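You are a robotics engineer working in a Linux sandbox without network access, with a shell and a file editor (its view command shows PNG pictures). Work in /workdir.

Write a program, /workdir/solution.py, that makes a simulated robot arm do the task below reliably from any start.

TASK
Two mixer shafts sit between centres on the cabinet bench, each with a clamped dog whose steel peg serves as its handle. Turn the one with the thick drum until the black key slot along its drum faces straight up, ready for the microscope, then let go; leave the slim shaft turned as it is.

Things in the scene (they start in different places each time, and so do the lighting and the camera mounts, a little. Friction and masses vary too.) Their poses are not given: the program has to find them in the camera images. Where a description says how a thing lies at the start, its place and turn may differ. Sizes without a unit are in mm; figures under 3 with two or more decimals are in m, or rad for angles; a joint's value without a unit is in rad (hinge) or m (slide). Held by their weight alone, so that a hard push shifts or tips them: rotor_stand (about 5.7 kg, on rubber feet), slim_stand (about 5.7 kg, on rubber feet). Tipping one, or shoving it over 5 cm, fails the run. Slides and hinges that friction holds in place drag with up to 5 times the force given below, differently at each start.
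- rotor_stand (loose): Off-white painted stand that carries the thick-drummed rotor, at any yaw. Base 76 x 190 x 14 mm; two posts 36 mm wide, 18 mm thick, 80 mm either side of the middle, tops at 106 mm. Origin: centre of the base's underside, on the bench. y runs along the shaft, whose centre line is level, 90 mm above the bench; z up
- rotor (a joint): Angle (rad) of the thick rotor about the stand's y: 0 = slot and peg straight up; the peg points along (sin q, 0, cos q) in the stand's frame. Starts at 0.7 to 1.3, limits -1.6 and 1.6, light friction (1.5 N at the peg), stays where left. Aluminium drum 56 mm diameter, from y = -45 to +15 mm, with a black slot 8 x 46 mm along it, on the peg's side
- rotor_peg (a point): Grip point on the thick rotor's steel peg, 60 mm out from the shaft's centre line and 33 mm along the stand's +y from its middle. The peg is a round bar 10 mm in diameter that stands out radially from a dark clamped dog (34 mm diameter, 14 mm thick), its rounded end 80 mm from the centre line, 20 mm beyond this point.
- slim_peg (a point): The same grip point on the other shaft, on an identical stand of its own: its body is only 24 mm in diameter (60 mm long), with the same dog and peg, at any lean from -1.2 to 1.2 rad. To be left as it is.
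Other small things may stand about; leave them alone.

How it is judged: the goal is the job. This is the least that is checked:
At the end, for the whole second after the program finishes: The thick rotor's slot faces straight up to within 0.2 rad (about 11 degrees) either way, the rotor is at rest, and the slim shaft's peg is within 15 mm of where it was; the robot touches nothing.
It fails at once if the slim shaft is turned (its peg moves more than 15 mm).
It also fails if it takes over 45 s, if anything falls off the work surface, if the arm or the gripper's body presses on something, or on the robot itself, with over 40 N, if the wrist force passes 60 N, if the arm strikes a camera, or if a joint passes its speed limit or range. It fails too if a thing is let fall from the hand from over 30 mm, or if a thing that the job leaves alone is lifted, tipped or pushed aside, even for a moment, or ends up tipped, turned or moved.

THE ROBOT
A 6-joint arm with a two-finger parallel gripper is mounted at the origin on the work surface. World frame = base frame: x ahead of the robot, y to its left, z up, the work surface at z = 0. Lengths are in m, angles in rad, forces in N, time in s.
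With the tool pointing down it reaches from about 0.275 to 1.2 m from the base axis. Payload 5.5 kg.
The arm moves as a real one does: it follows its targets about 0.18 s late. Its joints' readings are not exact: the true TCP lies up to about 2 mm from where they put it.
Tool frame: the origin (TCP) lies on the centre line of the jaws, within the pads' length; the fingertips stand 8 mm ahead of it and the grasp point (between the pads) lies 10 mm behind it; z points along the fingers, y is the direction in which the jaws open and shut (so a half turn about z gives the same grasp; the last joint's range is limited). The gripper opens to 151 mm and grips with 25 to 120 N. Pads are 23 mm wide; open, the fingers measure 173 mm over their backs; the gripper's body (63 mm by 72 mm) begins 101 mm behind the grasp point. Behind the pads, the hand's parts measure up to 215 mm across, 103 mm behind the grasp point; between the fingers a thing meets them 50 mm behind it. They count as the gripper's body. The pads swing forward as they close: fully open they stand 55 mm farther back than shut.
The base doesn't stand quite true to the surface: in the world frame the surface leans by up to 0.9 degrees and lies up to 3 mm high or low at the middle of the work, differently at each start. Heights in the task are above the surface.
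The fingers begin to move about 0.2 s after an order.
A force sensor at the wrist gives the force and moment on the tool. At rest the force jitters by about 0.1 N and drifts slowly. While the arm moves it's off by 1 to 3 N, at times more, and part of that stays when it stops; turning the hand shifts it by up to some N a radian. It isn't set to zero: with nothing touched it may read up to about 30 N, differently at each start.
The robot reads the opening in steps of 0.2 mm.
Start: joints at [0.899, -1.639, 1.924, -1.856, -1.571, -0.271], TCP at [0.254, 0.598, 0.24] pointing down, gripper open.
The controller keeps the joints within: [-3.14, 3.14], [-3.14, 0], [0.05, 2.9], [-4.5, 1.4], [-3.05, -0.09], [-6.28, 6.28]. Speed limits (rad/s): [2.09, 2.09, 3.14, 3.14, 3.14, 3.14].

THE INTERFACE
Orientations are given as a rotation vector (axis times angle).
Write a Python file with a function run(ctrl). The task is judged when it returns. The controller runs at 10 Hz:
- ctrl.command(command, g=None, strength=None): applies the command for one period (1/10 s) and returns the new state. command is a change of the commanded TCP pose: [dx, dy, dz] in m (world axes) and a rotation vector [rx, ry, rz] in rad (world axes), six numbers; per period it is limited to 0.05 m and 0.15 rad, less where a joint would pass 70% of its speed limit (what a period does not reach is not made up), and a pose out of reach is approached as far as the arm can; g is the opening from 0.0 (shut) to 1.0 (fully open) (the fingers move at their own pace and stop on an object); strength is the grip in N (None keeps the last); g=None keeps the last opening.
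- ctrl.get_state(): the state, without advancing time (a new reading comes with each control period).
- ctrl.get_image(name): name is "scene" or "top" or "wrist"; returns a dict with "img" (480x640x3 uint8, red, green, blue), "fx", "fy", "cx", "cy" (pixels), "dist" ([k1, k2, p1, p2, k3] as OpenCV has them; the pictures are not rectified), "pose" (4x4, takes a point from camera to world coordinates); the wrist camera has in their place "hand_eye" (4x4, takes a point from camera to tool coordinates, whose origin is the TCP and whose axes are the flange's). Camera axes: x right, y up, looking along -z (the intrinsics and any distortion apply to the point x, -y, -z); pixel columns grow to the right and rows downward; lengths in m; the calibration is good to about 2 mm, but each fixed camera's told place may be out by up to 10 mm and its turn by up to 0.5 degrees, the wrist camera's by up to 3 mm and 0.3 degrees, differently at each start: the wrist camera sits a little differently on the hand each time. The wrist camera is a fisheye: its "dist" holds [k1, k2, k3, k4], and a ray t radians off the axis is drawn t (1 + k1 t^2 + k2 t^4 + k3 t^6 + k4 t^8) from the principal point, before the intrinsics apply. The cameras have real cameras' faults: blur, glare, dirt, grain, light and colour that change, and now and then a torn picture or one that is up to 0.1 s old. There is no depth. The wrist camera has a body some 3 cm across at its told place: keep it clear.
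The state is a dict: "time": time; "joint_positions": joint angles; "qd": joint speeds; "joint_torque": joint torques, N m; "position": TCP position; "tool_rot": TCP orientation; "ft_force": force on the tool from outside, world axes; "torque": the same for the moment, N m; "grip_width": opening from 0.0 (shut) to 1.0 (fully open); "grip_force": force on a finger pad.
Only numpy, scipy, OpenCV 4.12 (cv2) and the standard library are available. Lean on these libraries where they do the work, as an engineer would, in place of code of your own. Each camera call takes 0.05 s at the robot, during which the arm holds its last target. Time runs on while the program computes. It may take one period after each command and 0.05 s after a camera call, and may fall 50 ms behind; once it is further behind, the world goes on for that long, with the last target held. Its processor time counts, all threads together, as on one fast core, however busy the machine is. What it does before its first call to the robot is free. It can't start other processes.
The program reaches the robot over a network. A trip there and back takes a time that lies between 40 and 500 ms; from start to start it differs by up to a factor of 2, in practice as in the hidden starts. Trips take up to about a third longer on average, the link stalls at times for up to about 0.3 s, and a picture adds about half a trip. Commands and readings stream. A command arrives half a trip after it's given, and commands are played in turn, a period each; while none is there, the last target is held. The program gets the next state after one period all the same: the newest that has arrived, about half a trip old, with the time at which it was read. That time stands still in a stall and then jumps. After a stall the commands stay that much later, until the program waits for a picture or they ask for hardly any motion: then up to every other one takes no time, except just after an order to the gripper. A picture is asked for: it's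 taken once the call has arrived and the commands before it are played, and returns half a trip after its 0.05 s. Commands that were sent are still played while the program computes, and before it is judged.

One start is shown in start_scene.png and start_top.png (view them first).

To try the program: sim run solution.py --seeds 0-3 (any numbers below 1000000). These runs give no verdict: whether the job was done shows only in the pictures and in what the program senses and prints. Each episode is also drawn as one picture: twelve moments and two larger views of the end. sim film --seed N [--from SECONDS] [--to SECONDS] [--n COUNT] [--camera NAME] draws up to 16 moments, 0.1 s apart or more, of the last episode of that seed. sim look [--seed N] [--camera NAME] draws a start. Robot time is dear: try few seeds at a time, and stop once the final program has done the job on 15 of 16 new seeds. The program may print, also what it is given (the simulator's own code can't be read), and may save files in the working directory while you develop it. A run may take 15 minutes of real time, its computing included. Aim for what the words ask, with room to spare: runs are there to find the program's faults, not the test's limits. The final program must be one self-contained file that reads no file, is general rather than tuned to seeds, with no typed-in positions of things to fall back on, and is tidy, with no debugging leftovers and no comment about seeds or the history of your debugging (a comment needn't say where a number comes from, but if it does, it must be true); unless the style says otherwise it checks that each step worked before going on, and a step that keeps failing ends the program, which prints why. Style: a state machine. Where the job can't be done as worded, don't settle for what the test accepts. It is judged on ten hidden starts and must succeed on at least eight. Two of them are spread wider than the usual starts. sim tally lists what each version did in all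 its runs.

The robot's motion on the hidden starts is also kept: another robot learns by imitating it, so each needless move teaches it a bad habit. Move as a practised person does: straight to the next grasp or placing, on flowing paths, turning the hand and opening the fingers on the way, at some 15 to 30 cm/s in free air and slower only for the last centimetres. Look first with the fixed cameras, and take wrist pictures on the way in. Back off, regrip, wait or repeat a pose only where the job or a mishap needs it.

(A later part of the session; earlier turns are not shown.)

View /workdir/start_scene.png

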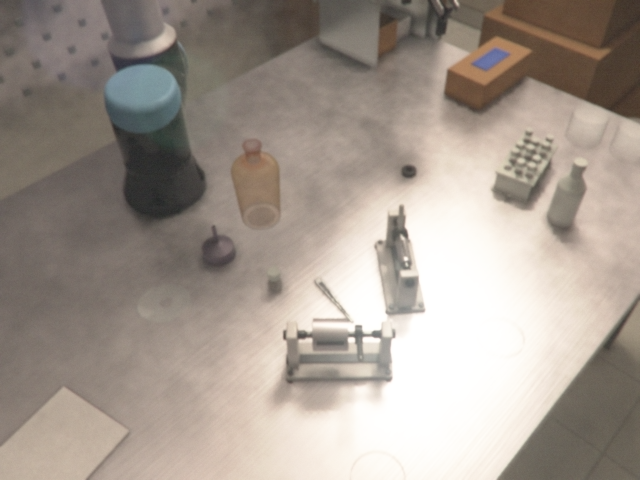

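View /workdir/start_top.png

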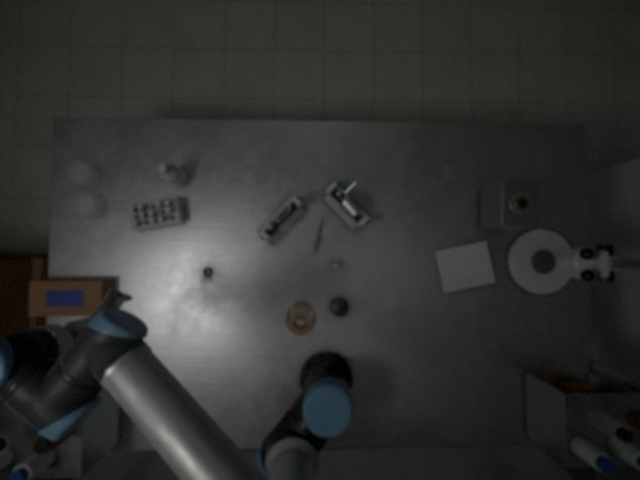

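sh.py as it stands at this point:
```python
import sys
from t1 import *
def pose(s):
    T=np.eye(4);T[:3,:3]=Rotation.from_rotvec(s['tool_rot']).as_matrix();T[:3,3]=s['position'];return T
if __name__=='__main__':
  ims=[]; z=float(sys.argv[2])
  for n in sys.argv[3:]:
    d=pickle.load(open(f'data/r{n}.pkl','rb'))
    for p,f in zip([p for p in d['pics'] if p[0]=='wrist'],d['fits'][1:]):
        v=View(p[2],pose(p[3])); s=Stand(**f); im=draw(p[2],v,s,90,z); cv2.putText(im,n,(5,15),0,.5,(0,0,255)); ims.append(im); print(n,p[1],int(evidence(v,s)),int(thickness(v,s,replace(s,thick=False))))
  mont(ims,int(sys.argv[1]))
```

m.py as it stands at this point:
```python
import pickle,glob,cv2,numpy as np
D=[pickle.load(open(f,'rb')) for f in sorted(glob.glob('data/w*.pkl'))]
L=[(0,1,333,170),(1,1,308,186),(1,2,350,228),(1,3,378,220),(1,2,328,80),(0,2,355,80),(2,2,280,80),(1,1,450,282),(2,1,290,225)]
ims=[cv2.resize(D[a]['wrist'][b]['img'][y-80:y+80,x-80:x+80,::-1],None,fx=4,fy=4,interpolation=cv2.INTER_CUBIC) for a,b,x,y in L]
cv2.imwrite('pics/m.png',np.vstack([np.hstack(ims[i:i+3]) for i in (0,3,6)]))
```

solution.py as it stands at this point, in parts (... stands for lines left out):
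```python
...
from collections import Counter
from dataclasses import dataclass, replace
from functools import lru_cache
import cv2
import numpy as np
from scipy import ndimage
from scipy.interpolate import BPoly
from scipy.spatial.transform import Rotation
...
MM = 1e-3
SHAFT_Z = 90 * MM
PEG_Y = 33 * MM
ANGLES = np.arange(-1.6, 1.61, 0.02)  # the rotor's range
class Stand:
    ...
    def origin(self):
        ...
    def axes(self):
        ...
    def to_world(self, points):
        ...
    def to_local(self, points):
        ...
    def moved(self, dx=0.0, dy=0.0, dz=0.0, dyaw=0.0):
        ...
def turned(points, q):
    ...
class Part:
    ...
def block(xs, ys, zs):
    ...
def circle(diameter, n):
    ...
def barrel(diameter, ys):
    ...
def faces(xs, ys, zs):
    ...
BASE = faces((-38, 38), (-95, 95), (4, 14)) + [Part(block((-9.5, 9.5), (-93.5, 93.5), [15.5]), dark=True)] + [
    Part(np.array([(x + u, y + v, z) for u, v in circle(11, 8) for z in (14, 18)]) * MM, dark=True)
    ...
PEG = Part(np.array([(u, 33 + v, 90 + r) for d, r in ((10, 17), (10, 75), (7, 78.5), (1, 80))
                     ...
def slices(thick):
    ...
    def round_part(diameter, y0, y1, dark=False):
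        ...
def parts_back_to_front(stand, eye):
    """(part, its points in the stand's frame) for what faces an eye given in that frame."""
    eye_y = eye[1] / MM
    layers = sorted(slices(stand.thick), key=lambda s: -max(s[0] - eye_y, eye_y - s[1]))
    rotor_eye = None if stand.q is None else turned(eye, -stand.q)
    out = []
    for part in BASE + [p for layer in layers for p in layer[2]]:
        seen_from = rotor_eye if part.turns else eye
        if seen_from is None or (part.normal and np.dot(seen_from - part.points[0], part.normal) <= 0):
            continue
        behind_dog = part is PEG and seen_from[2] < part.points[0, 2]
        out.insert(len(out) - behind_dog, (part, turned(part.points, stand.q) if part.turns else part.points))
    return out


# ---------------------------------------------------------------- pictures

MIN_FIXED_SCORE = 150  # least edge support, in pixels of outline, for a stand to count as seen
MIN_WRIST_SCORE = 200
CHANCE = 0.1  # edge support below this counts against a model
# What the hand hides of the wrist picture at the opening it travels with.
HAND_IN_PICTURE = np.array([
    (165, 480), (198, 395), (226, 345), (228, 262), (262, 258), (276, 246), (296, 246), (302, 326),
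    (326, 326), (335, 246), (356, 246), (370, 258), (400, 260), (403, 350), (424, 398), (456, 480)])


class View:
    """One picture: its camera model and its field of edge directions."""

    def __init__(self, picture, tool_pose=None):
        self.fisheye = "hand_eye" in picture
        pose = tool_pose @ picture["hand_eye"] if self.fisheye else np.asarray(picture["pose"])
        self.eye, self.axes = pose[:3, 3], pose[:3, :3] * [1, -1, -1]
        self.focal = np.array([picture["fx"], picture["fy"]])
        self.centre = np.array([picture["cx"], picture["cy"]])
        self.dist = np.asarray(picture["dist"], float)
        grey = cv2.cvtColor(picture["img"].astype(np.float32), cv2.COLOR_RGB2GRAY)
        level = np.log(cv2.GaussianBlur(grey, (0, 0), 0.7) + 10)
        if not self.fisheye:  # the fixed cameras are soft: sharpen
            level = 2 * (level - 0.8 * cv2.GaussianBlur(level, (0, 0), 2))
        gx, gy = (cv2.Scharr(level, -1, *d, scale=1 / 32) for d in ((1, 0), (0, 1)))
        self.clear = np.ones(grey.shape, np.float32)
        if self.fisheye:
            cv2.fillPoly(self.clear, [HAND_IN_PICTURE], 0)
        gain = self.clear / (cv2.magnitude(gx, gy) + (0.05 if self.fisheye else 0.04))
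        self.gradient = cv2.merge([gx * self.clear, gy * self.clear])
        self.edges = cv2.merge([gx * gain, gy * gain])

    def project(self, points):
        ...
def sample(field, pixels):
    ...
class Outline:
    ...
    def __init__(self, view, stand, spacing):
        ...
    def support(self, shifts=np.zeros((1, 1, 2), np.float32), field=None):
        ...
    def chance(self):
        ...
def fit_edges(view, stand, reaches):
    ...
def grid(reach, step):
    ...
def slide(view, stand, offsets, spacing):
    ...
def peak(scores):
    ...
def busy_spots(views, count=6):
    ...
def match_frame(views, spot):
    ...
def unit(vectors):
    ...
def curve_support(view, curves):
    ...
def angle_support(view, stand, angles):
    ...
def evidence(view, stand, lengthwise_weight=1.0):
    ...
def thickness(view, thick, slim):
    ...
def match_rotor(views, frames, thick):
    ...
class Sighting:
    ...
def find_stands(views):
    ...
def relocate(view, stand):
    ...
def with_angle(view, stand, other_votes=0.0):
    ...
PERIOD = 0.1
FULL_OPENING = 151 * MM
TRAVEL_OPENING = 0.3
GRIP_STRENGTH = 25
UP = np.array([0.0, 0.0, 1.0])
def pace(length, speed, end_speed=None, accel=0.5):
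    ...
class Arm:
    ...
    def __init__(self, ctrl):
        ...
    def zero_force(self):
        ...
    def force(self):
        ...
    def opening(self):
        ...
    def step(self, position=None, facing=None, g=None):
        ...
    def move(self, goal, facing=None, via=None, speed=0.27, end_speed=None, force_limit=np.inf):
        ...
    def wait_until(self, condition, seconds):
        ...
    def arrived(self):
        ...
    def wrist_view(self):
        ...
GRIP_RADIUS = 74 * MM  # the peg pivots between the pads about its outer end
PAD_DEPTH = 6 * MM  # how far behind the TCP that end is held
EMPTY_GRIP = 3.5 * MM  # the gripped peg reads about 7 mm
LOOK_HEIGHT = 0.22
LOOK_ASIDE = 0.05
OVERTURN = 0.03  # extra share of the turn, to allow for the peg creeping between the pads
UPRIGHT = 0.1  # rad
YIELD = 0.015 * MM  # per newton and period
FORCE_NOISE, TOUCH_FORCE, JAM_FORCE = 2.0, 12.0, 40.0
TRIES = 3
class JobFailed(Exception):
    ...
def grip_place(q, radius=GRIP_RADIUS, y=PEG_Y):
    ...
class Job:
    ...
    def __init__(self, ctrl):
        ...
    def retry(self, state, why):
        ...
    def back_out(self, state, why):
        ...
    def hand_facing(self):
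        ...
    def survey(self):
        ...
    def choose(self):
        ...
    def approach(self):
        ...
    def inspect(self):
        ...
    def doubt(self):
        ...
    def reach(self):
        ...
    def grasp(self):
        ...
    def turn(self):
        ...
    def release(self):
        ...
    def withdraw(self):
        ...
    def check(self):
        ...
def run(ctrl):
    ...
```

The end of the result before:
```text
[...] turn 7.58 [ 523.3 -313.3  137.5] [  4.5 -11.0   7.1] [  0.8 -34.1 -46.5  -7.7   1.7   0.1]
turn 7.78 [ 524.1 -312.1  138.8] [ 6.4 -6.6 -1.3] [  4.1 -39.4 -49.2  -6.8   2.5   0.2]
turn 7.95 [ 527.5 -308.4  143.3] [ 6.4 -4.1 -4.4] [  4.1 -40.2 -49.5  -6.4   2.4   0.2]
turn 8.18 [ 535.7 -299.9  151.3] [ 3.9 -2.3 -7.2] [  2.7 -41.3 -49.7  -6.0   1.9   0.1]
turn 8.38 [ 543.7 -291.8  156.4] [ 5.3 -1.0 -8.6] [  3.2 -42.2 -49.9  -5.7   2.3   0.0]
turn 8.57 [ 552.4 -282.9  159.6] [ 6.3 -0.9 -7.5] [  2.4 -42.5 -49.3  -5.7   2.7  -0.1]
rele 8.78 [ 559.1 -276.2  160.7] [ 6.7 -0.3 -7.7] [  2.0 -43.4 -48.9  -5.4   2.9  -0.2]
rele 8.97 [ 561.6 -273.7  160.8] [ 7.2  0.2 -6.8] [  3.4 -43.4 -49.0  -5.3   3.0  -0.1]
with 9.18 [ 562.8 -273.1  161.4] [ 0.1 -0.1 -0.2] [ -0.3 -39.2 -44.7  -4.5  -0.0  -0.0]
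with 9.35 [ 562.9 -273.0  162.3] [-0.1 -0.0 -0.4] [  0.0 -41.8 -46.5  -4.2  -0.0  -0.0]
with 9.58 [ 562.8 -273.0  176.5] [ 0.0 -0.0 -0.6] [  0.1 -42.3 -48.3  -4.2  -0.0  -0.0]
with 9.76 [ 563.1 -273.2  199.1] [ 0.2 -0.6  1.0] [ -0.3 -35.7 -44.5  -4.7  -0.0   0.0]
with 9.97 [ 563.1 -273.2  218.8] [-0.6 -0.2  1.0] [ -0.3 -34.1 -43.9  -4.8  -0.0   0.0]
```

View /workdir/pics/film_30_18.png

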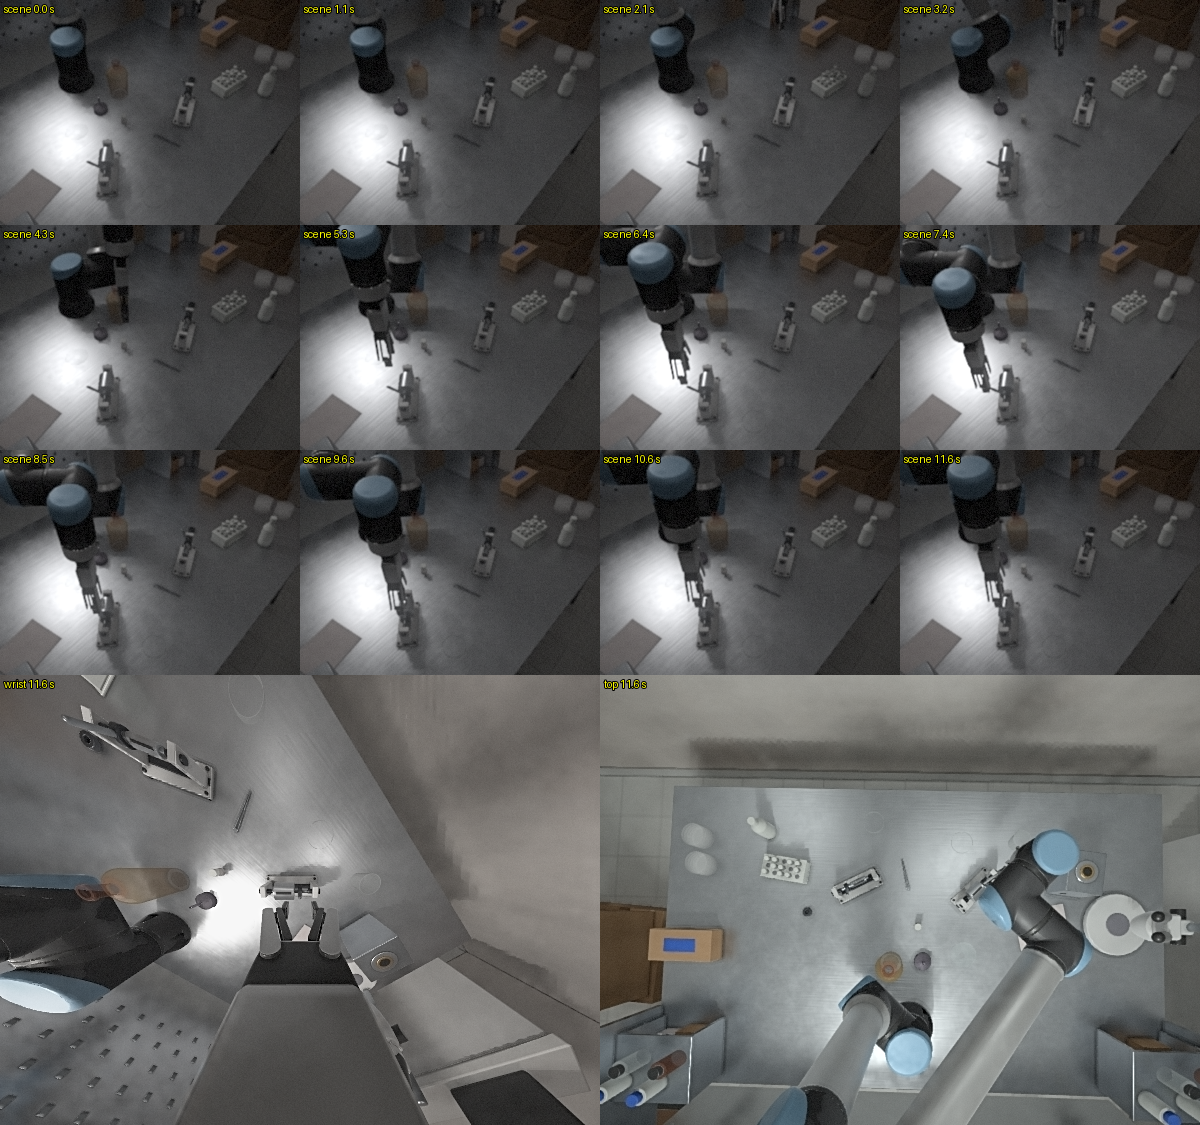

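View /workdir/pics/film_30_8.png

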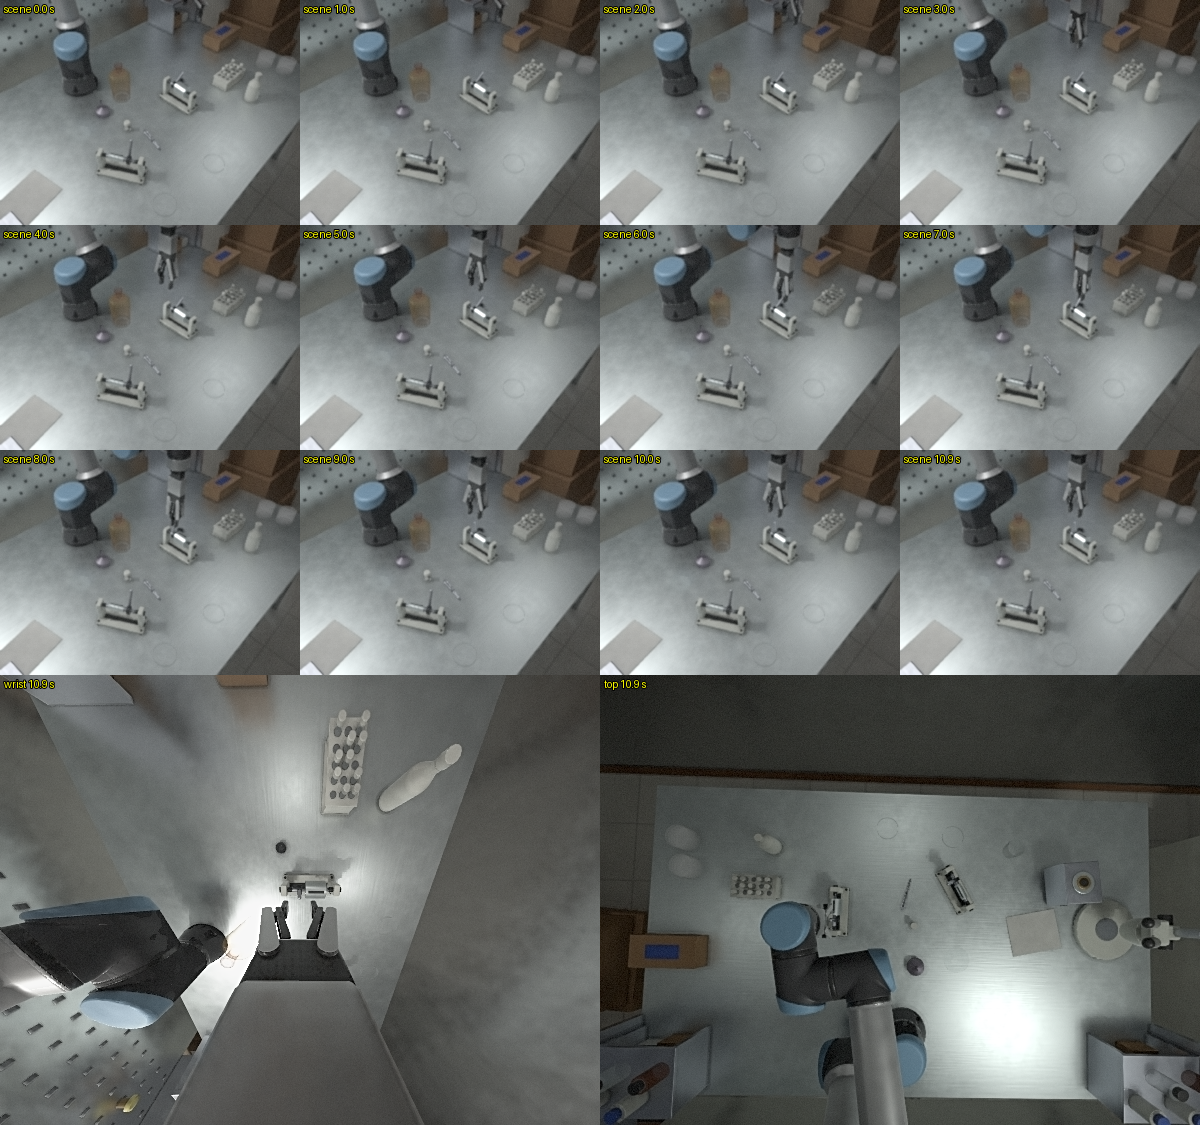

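```bash
cd /workdir; for s in 2000 2004 2007 2015; do sim film --seed $s --n 2 --camera top; done; python3 - <<'E'
import cv2,glob,os,numpy as np
R=[]
for f in ['pics/part_0_8.png','pics/part_2_18.png']+sorted(glob.glob('pics/part_*_20*.png')):
    im=cv2.imread(f); a,b=im[:,:600],im[:,600:]
    g=[cv2.cvtColor(x,cv2.COLOR_BGR2GRAY).astype(np.float32)+5 for x in(a,b)]; g=[np.clip(128*cv2.GaussianBlur(x,(0,0),.6)/cv2.GaussianBlur(x,(0,0),10),0,255).astype(np.uint8) for x in g]
    r=np.hstack([a,b,np.dstack([g[1],g[1],g[0]])])[90:].copy(); cv2.putText(r,f,(5,20),0,.6,(0,0,255),2); R.append(r)
cv2.imwrite('pics/m.png',np.vstack(R))
E
```

View /workdir/pics/m.png

```text
picture: /workdir/pics/part_4_2000.png
picture: /workdir/pics/part_5_2004.png
picture: /workdir/pics/part_6_2007.png
picture: /workdir/pics/part_7_2015.png
```

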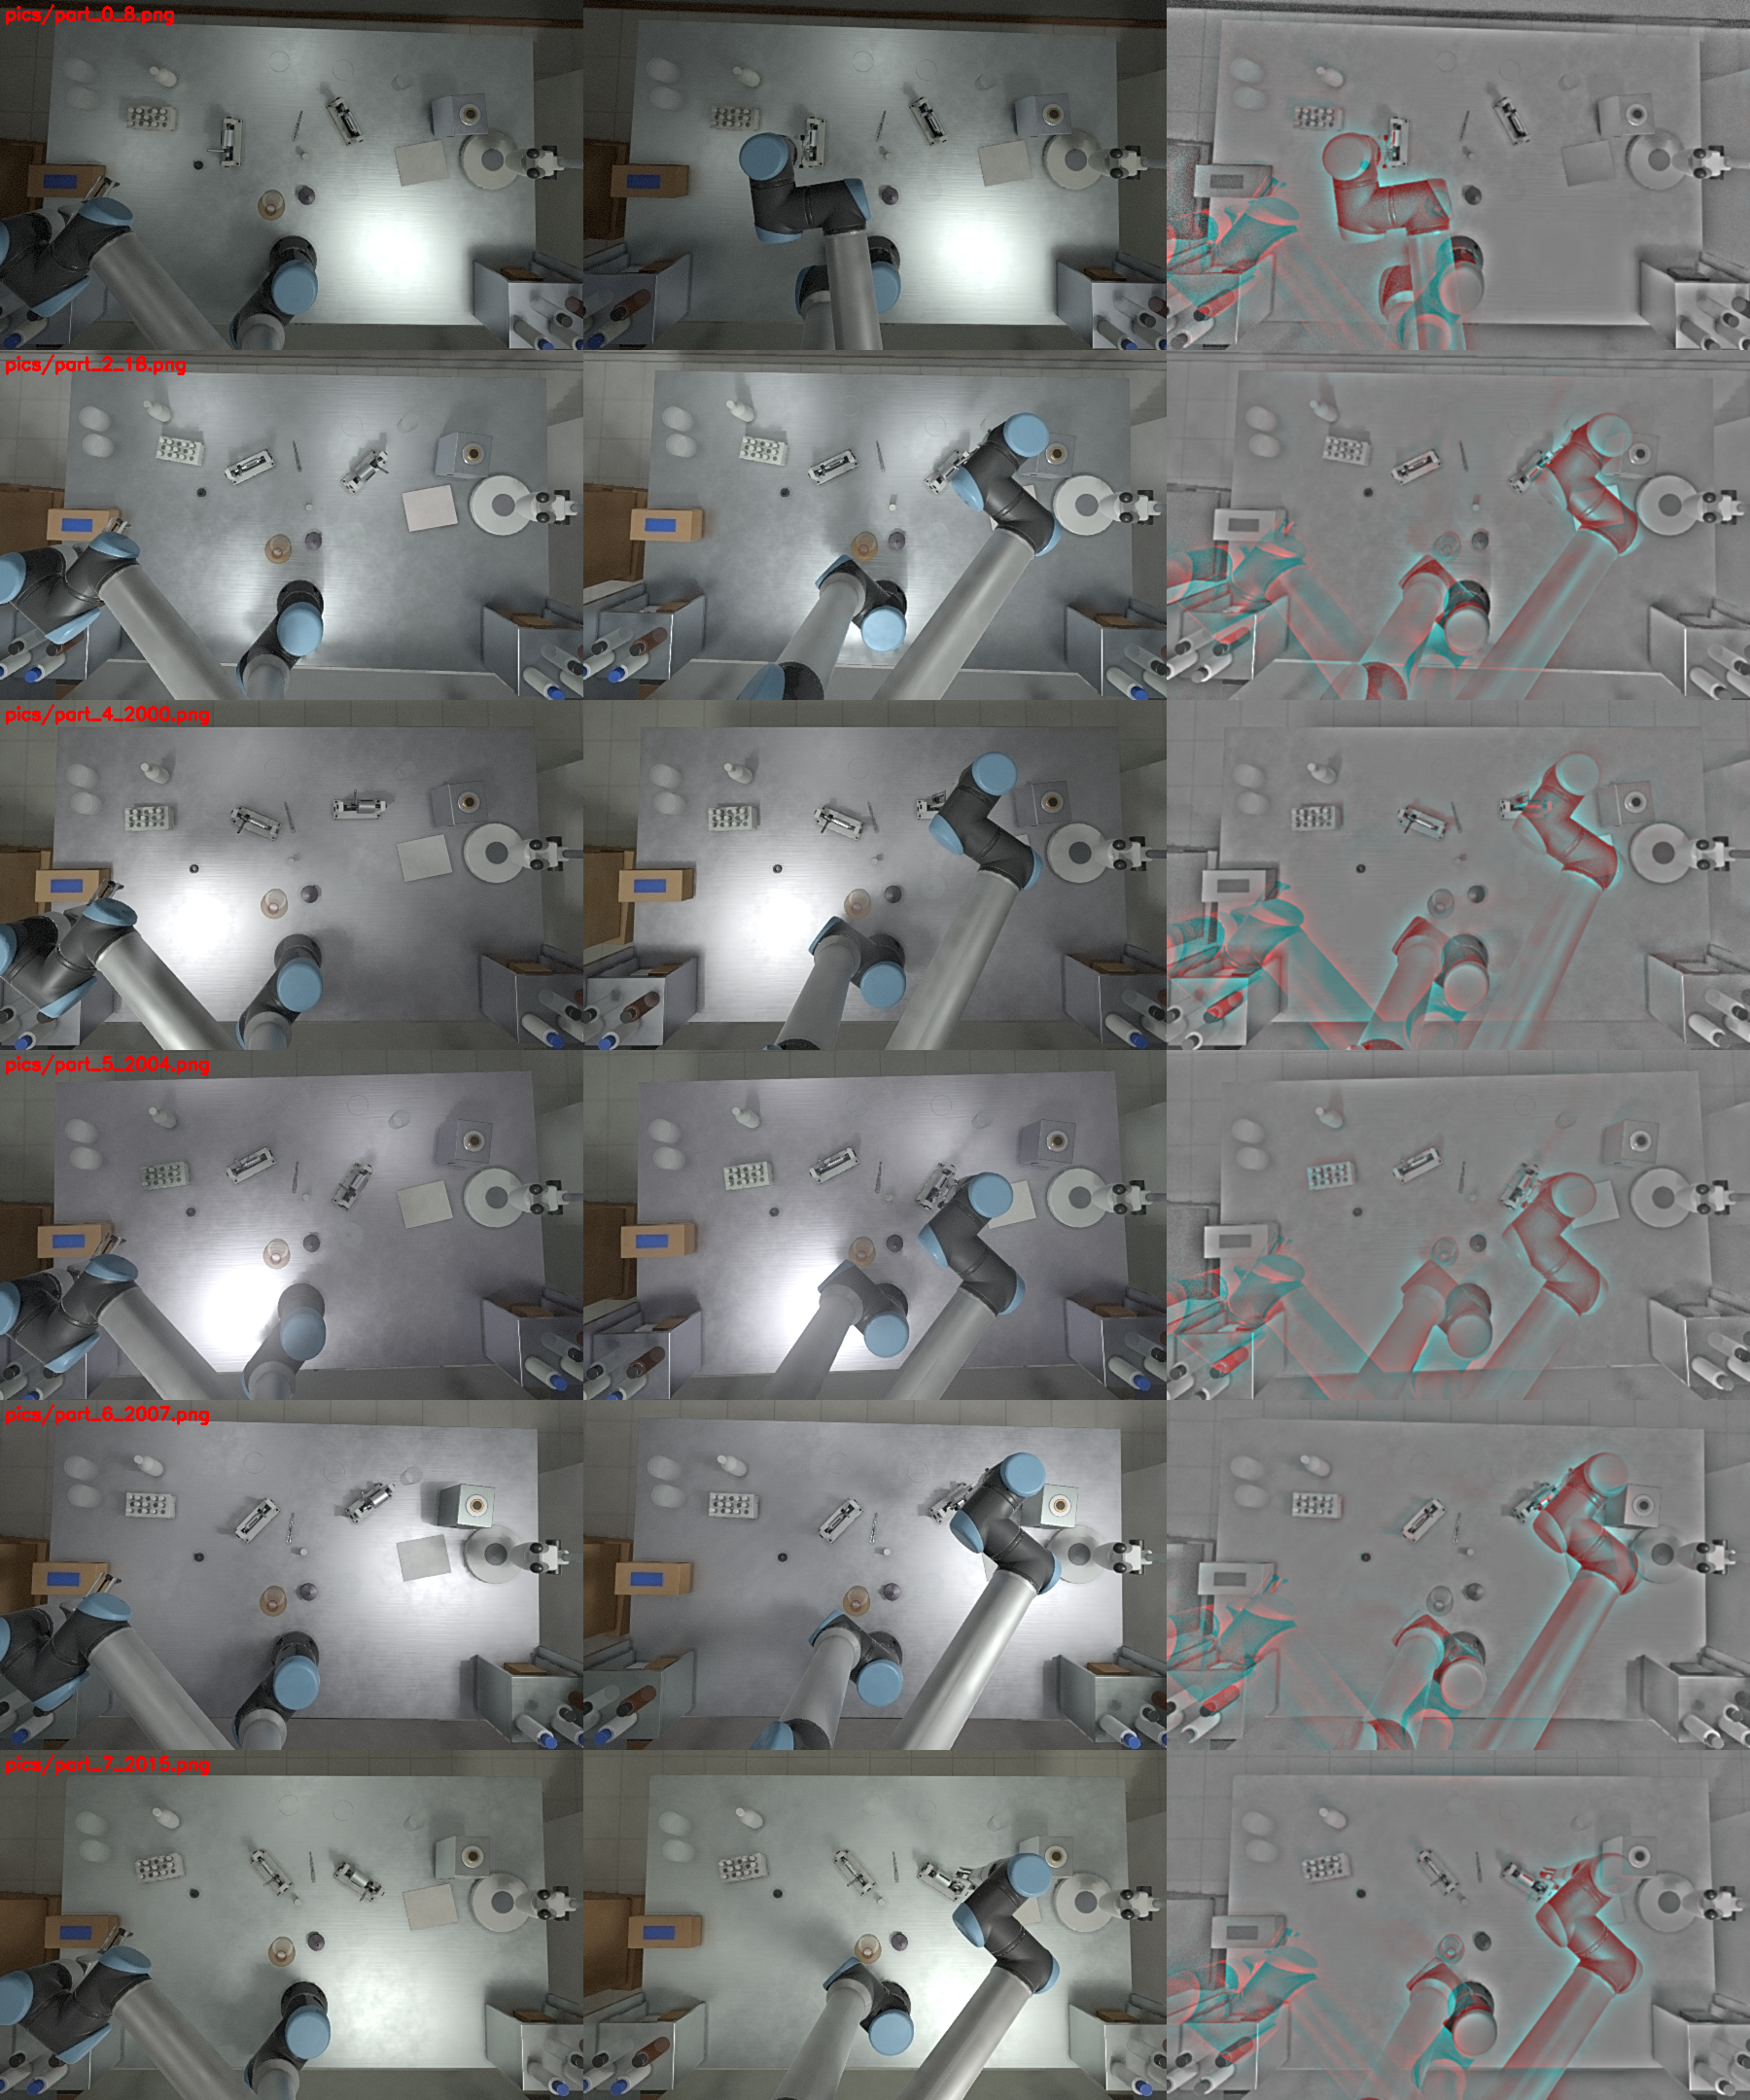

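```bash
cd /workdir; export OMP_NUM_THREADS=1; cat >> vis.py <<'E'


BOTTLE_RADIUS = 42 * MM


def find_bottle(views):
    """Where an amber bottle stands near the arm's base, or None."""
    places = grid(0.34, 0.005).reshape(-1, 3)
    places = places[(places[:, 0] > 0) & (np.abs(np.linalg.norm(places, axis=1) - 0.24) < 0.1)]
    spine = places[:, None] + np.outer([0.02, 0.05, 0.08], [0, 0, 1])
    contrast = 0
    for view in views:
        pixels = view.project(spine)
        size = view.focal[0] * BOTTLE_RADIUS / np.linalg.norm(places.mean(0) - view.eye)
        blobs = cv2.GaussianBlur(view.warmth, (0, 0), 0.6 * size) - cv2.blur(view.warmth, (int(6 * size),) * 2)
        contrast = contrast + sample(blobs, pixels).mean(1)
    return places[np.argmax(contrast)], contrast.max(), contrast[np.linalg.norm(places-places[np.argmax(contrast)],axis=1)>.12].max()
E
python3 - <<'E'
s=open('vis.py').read()
a='''        grey = cv2.cvtColor(picture["img"].astype(np.float32), cv2.COLOR_RGB2GRAY)
'''
assert a in s
s=s.replace(a,'''        colour = picture["img"].astype(np.float32)
        self.warmth = np.log((colour[..., 0] + 10) / (colour[..., 2] + 10))
        grey = cv2.cvtColor(colour, cv2.COLOR_RGB2GRAY)
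''').replace("its camera model and its field of edge directions","its camera model, its field of edge directions and how warm its colours are")
open('vis.py','w').write(s)
E
cat > t9.py <<'E'
from sh import *
ims=[]
for f in sorted(glob.glob('data/[rs]*.pkl')):
    d=pickle.load(open(f,'rb')); P=[p[2] for p in d['pics'][:2]] if 'pics' in d else [d[n][0] for n in('scene','top')]
    V=[View(p) for p in P]; t=time.process_time(); b,c,c2=find_bottle(V); t=time.process_time()-t; x=''
    if 'pics' in d:
        j=min(l[1]['joint_positions'][0] for l in d['log']); x='j1 %.3f gap %.0f'%(j,1e3*(b[0]*np.cos(j)+b[1]*np.sin(j)))
    print(f,(b[:2]*1e3).round(),'%.2f %.2f t%.2f'%(c,c2,t),[((r[0][:2]*1e3).round().tolist(),round(float(r[1]),2)) for r in (find_bottle([v]) for v in V)],x)
    if 'pics' in d or '11' in f or '08' in f:
      for p,v,h in zip(P,V,(70,35)):
        c=v.project(b+[0,0,.07]); z=140/h; M=np.array([[z,0,(h-c[0])*z],[0,z,(h-c[1])*z]]); im=cv2.warpAffine(p['img'][...,::-1].copy(),M,(280,280))
        for zz,D in((0,.084),(.11,.084),(.17,.03)):
            cv2.polylines(im,[(v.project(b+np.c_[circle(D,24),np.full(24,zz)])*z+M[:,2]).astype(np.int32)],True,(0,255,0))
        ims.append(im)
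mont(ims,6)
E
python3 t9.py
```

View /workdir/pics/m.png

```text
data/r002252.pkl [210. 110.] 0.26 0.05 t0.01 [([175.0, 125.0], 0.14), ([220.0, 110.0], 0.13)] j1 -0.721 gap 85
data/r009181.pkl [205. 110.] 0.42 0.16 t0.01 [([170.0, 145.0], 0.26), ([205.0, 95.0], 0.2)] j1 -0.074 gap 196
data/r011274.pkl [205. 105.] 0.24 0.11 t0.01 [([140.0, 160.0], 0.14), ([210.0, 95.0], 0.15)] j1 -0.281 gap 168
data/r012296.pkl [210. 105.] 0.38 0.15 t0.01 [([165.0, 150.0], 0.21), ([210.0, 95.0], 0.22)] j1 -0.828 gap 65
data/r020232.pkl [210. 110.] 0.34 0.20 t0.01 [([135.0, 155.0], 0.24), ([220.0, 110.0], 0.18)] j1 -0.712 gap 87
data/r022177.pkl [200. 110.] 0.57 0.21 t0.01 [([160.0, 150.0], 0.32), ([205.0, 105.0], 0.29)] j1 -0.516 gap 120
data/r031165.pkl [200. 105.] 0.42 0.16 t0.01 [([160.0, 140.0], 0.28), ([210.0, 95.0], 0.19)] j1 -0.693 gap 87
data/r038619.pkl [205. 105.] 0.37 0.14 t0.01 [([165.0, 150.0], 0.21), ([200.0, 95.0], 0.2)] j1 -0.689 gap 92
data/r039243.pkl [210. 105.] 0.42 0.22 t0.01 [([150.0, 150.0], 0.27), ([215.0, 105.0], 0.21)] j1 -0.159 gap 191
data/r045186.pkl [195. 110.] 0.40 0.14 t0.01 [([155.0, 145.0], 0.24), ([195.0, 100.0], 0.21)] j1 -0.111 gap 182
data/r051370.pkl [200. 105.] 0.50 0.14 t0.01 [([170.0, 140.0], 0.28), ([205.0, 100.0], 0.26)] j1 0.170 gap 215
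data/r051607.pkl [205.  95.] 0.22 0.09 t0.01 [([160.0, 155.0], 0.12), ([200.0, 80.0], 0.15)] j1 0.081 gap 212
data/r995736.pkl [205.  95.] 0.43 0.16 t0.01 [([155.0, 145.0], 0.23), ([205.0, 90.0], 0.26)] j1 -0.607 gap 114
data/s00.pkl [205. 105.] 0.24 0.11 t0.01 [([140.0, 160.0], 0.14), ([210.0, 95.0], 0.15)] 
data/s01.pkl [210. 100.] 0.41 0.18 t0.01 [([155.0, 155.0], 0.23), ([215.0, 95.0], 0.25)] 
data/s02.pkl [200. 110.] 0.23 0.06 t0.01 [([165.0, 145.0], 0.12), ([205.0, 105.0], 0.13)] 
data/s03.pkl [205. 100.] 0.39 0.14 t0.01 [([170.0, 135.0], 0.24), ([205.0, 90.0], 0.18)] 
data/s04.pkl [195. 105.] 0.37 0.20 t0.01 [([125.0, 160.0], 0.24), ([200.0, 100.0], 0.21)] 
data/s05.pkl [205. 100.] 0.34 0.13 t0.01 [([150.0, 145.0], 0.18), ([210.0, 90.0], 0.2)] 
data/s06.pkl [195. 100.] 0.30 0.12 t0.01 [([150.0, 150.0], 0.17), ([200.0, 90.0], 0.18)] 
data/s07.pkl [205. 105.] 0.34 0.17 t0.01 [([150.0, 160.0], 0.22), ([205.0, 90.0], 0.19)] 
data/s08.pkl [200. 105.] 0.50 0.14 t0.01 [([170.0, 140.0], 0.28), ([205.0, 100.0], 0.26)] 
data/s09.pkl [215. 105.] 0.30 0.14 t0.01 [([145.0, 150.0], 0.17), ([220.0, 100.0], 0.18)] 
data/s10.pkl [205. 110.] 0.22 0.10 t0.01 [([160.0, 160.0], 0.13), ([205.0, 95.0], 0.13)] 
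data/s11.pkl [  0. 140.] 0.03 0.02 t0.01 [([0.0, 140.0], 0.02), ([150.0, -45.0], 0.01)] 
data/s12.pkl [205. 110.] 0.40 0.07 t0.01 [([180.0, 135.0], 0.2), ([210.0, 105.0], 0.22)] 
data/s13.pkl [205. 105.] 0.37 0.15 t0.01 [([155.0, 150.0], 0.22), ([210.0, 95.0], 0.2)] 
data/s14.pkl [200. 110.] 0.57 0.21 t0.01 [([160.0, 150.0], 0.32), ([205.0, 105.0], 0.29)] 
data/s15.pkl [205. 110.] 0.42 0.16 t0.01 [([170.0, 145.0], 0.26), ([205.0, 95.0], 0.2)] 
data/s16.pkl [205. 105.] 0.37 0.14 t0.01 [([165.0, 150.0], 0.21), ([200.0, 95.0], 0.2)] 
data/s17.pkl [195. 110.] 0.32 0.09 t0.01 [([155.0, 150.0], 0.16), ([195.0, 100.0], 0.19)] 
data/s18.pkl [210. 105.] 0.38 0.15 t0.01 [([165.0, 150.0], 0.21), ([210.0, 95.0], 0.22)] 
data/s19.pkl [205. 110.] 0.39 0.19 t0.01 [([145.0, 150.0], 0.24), ([215.0, 105.0], 0.21)]
```

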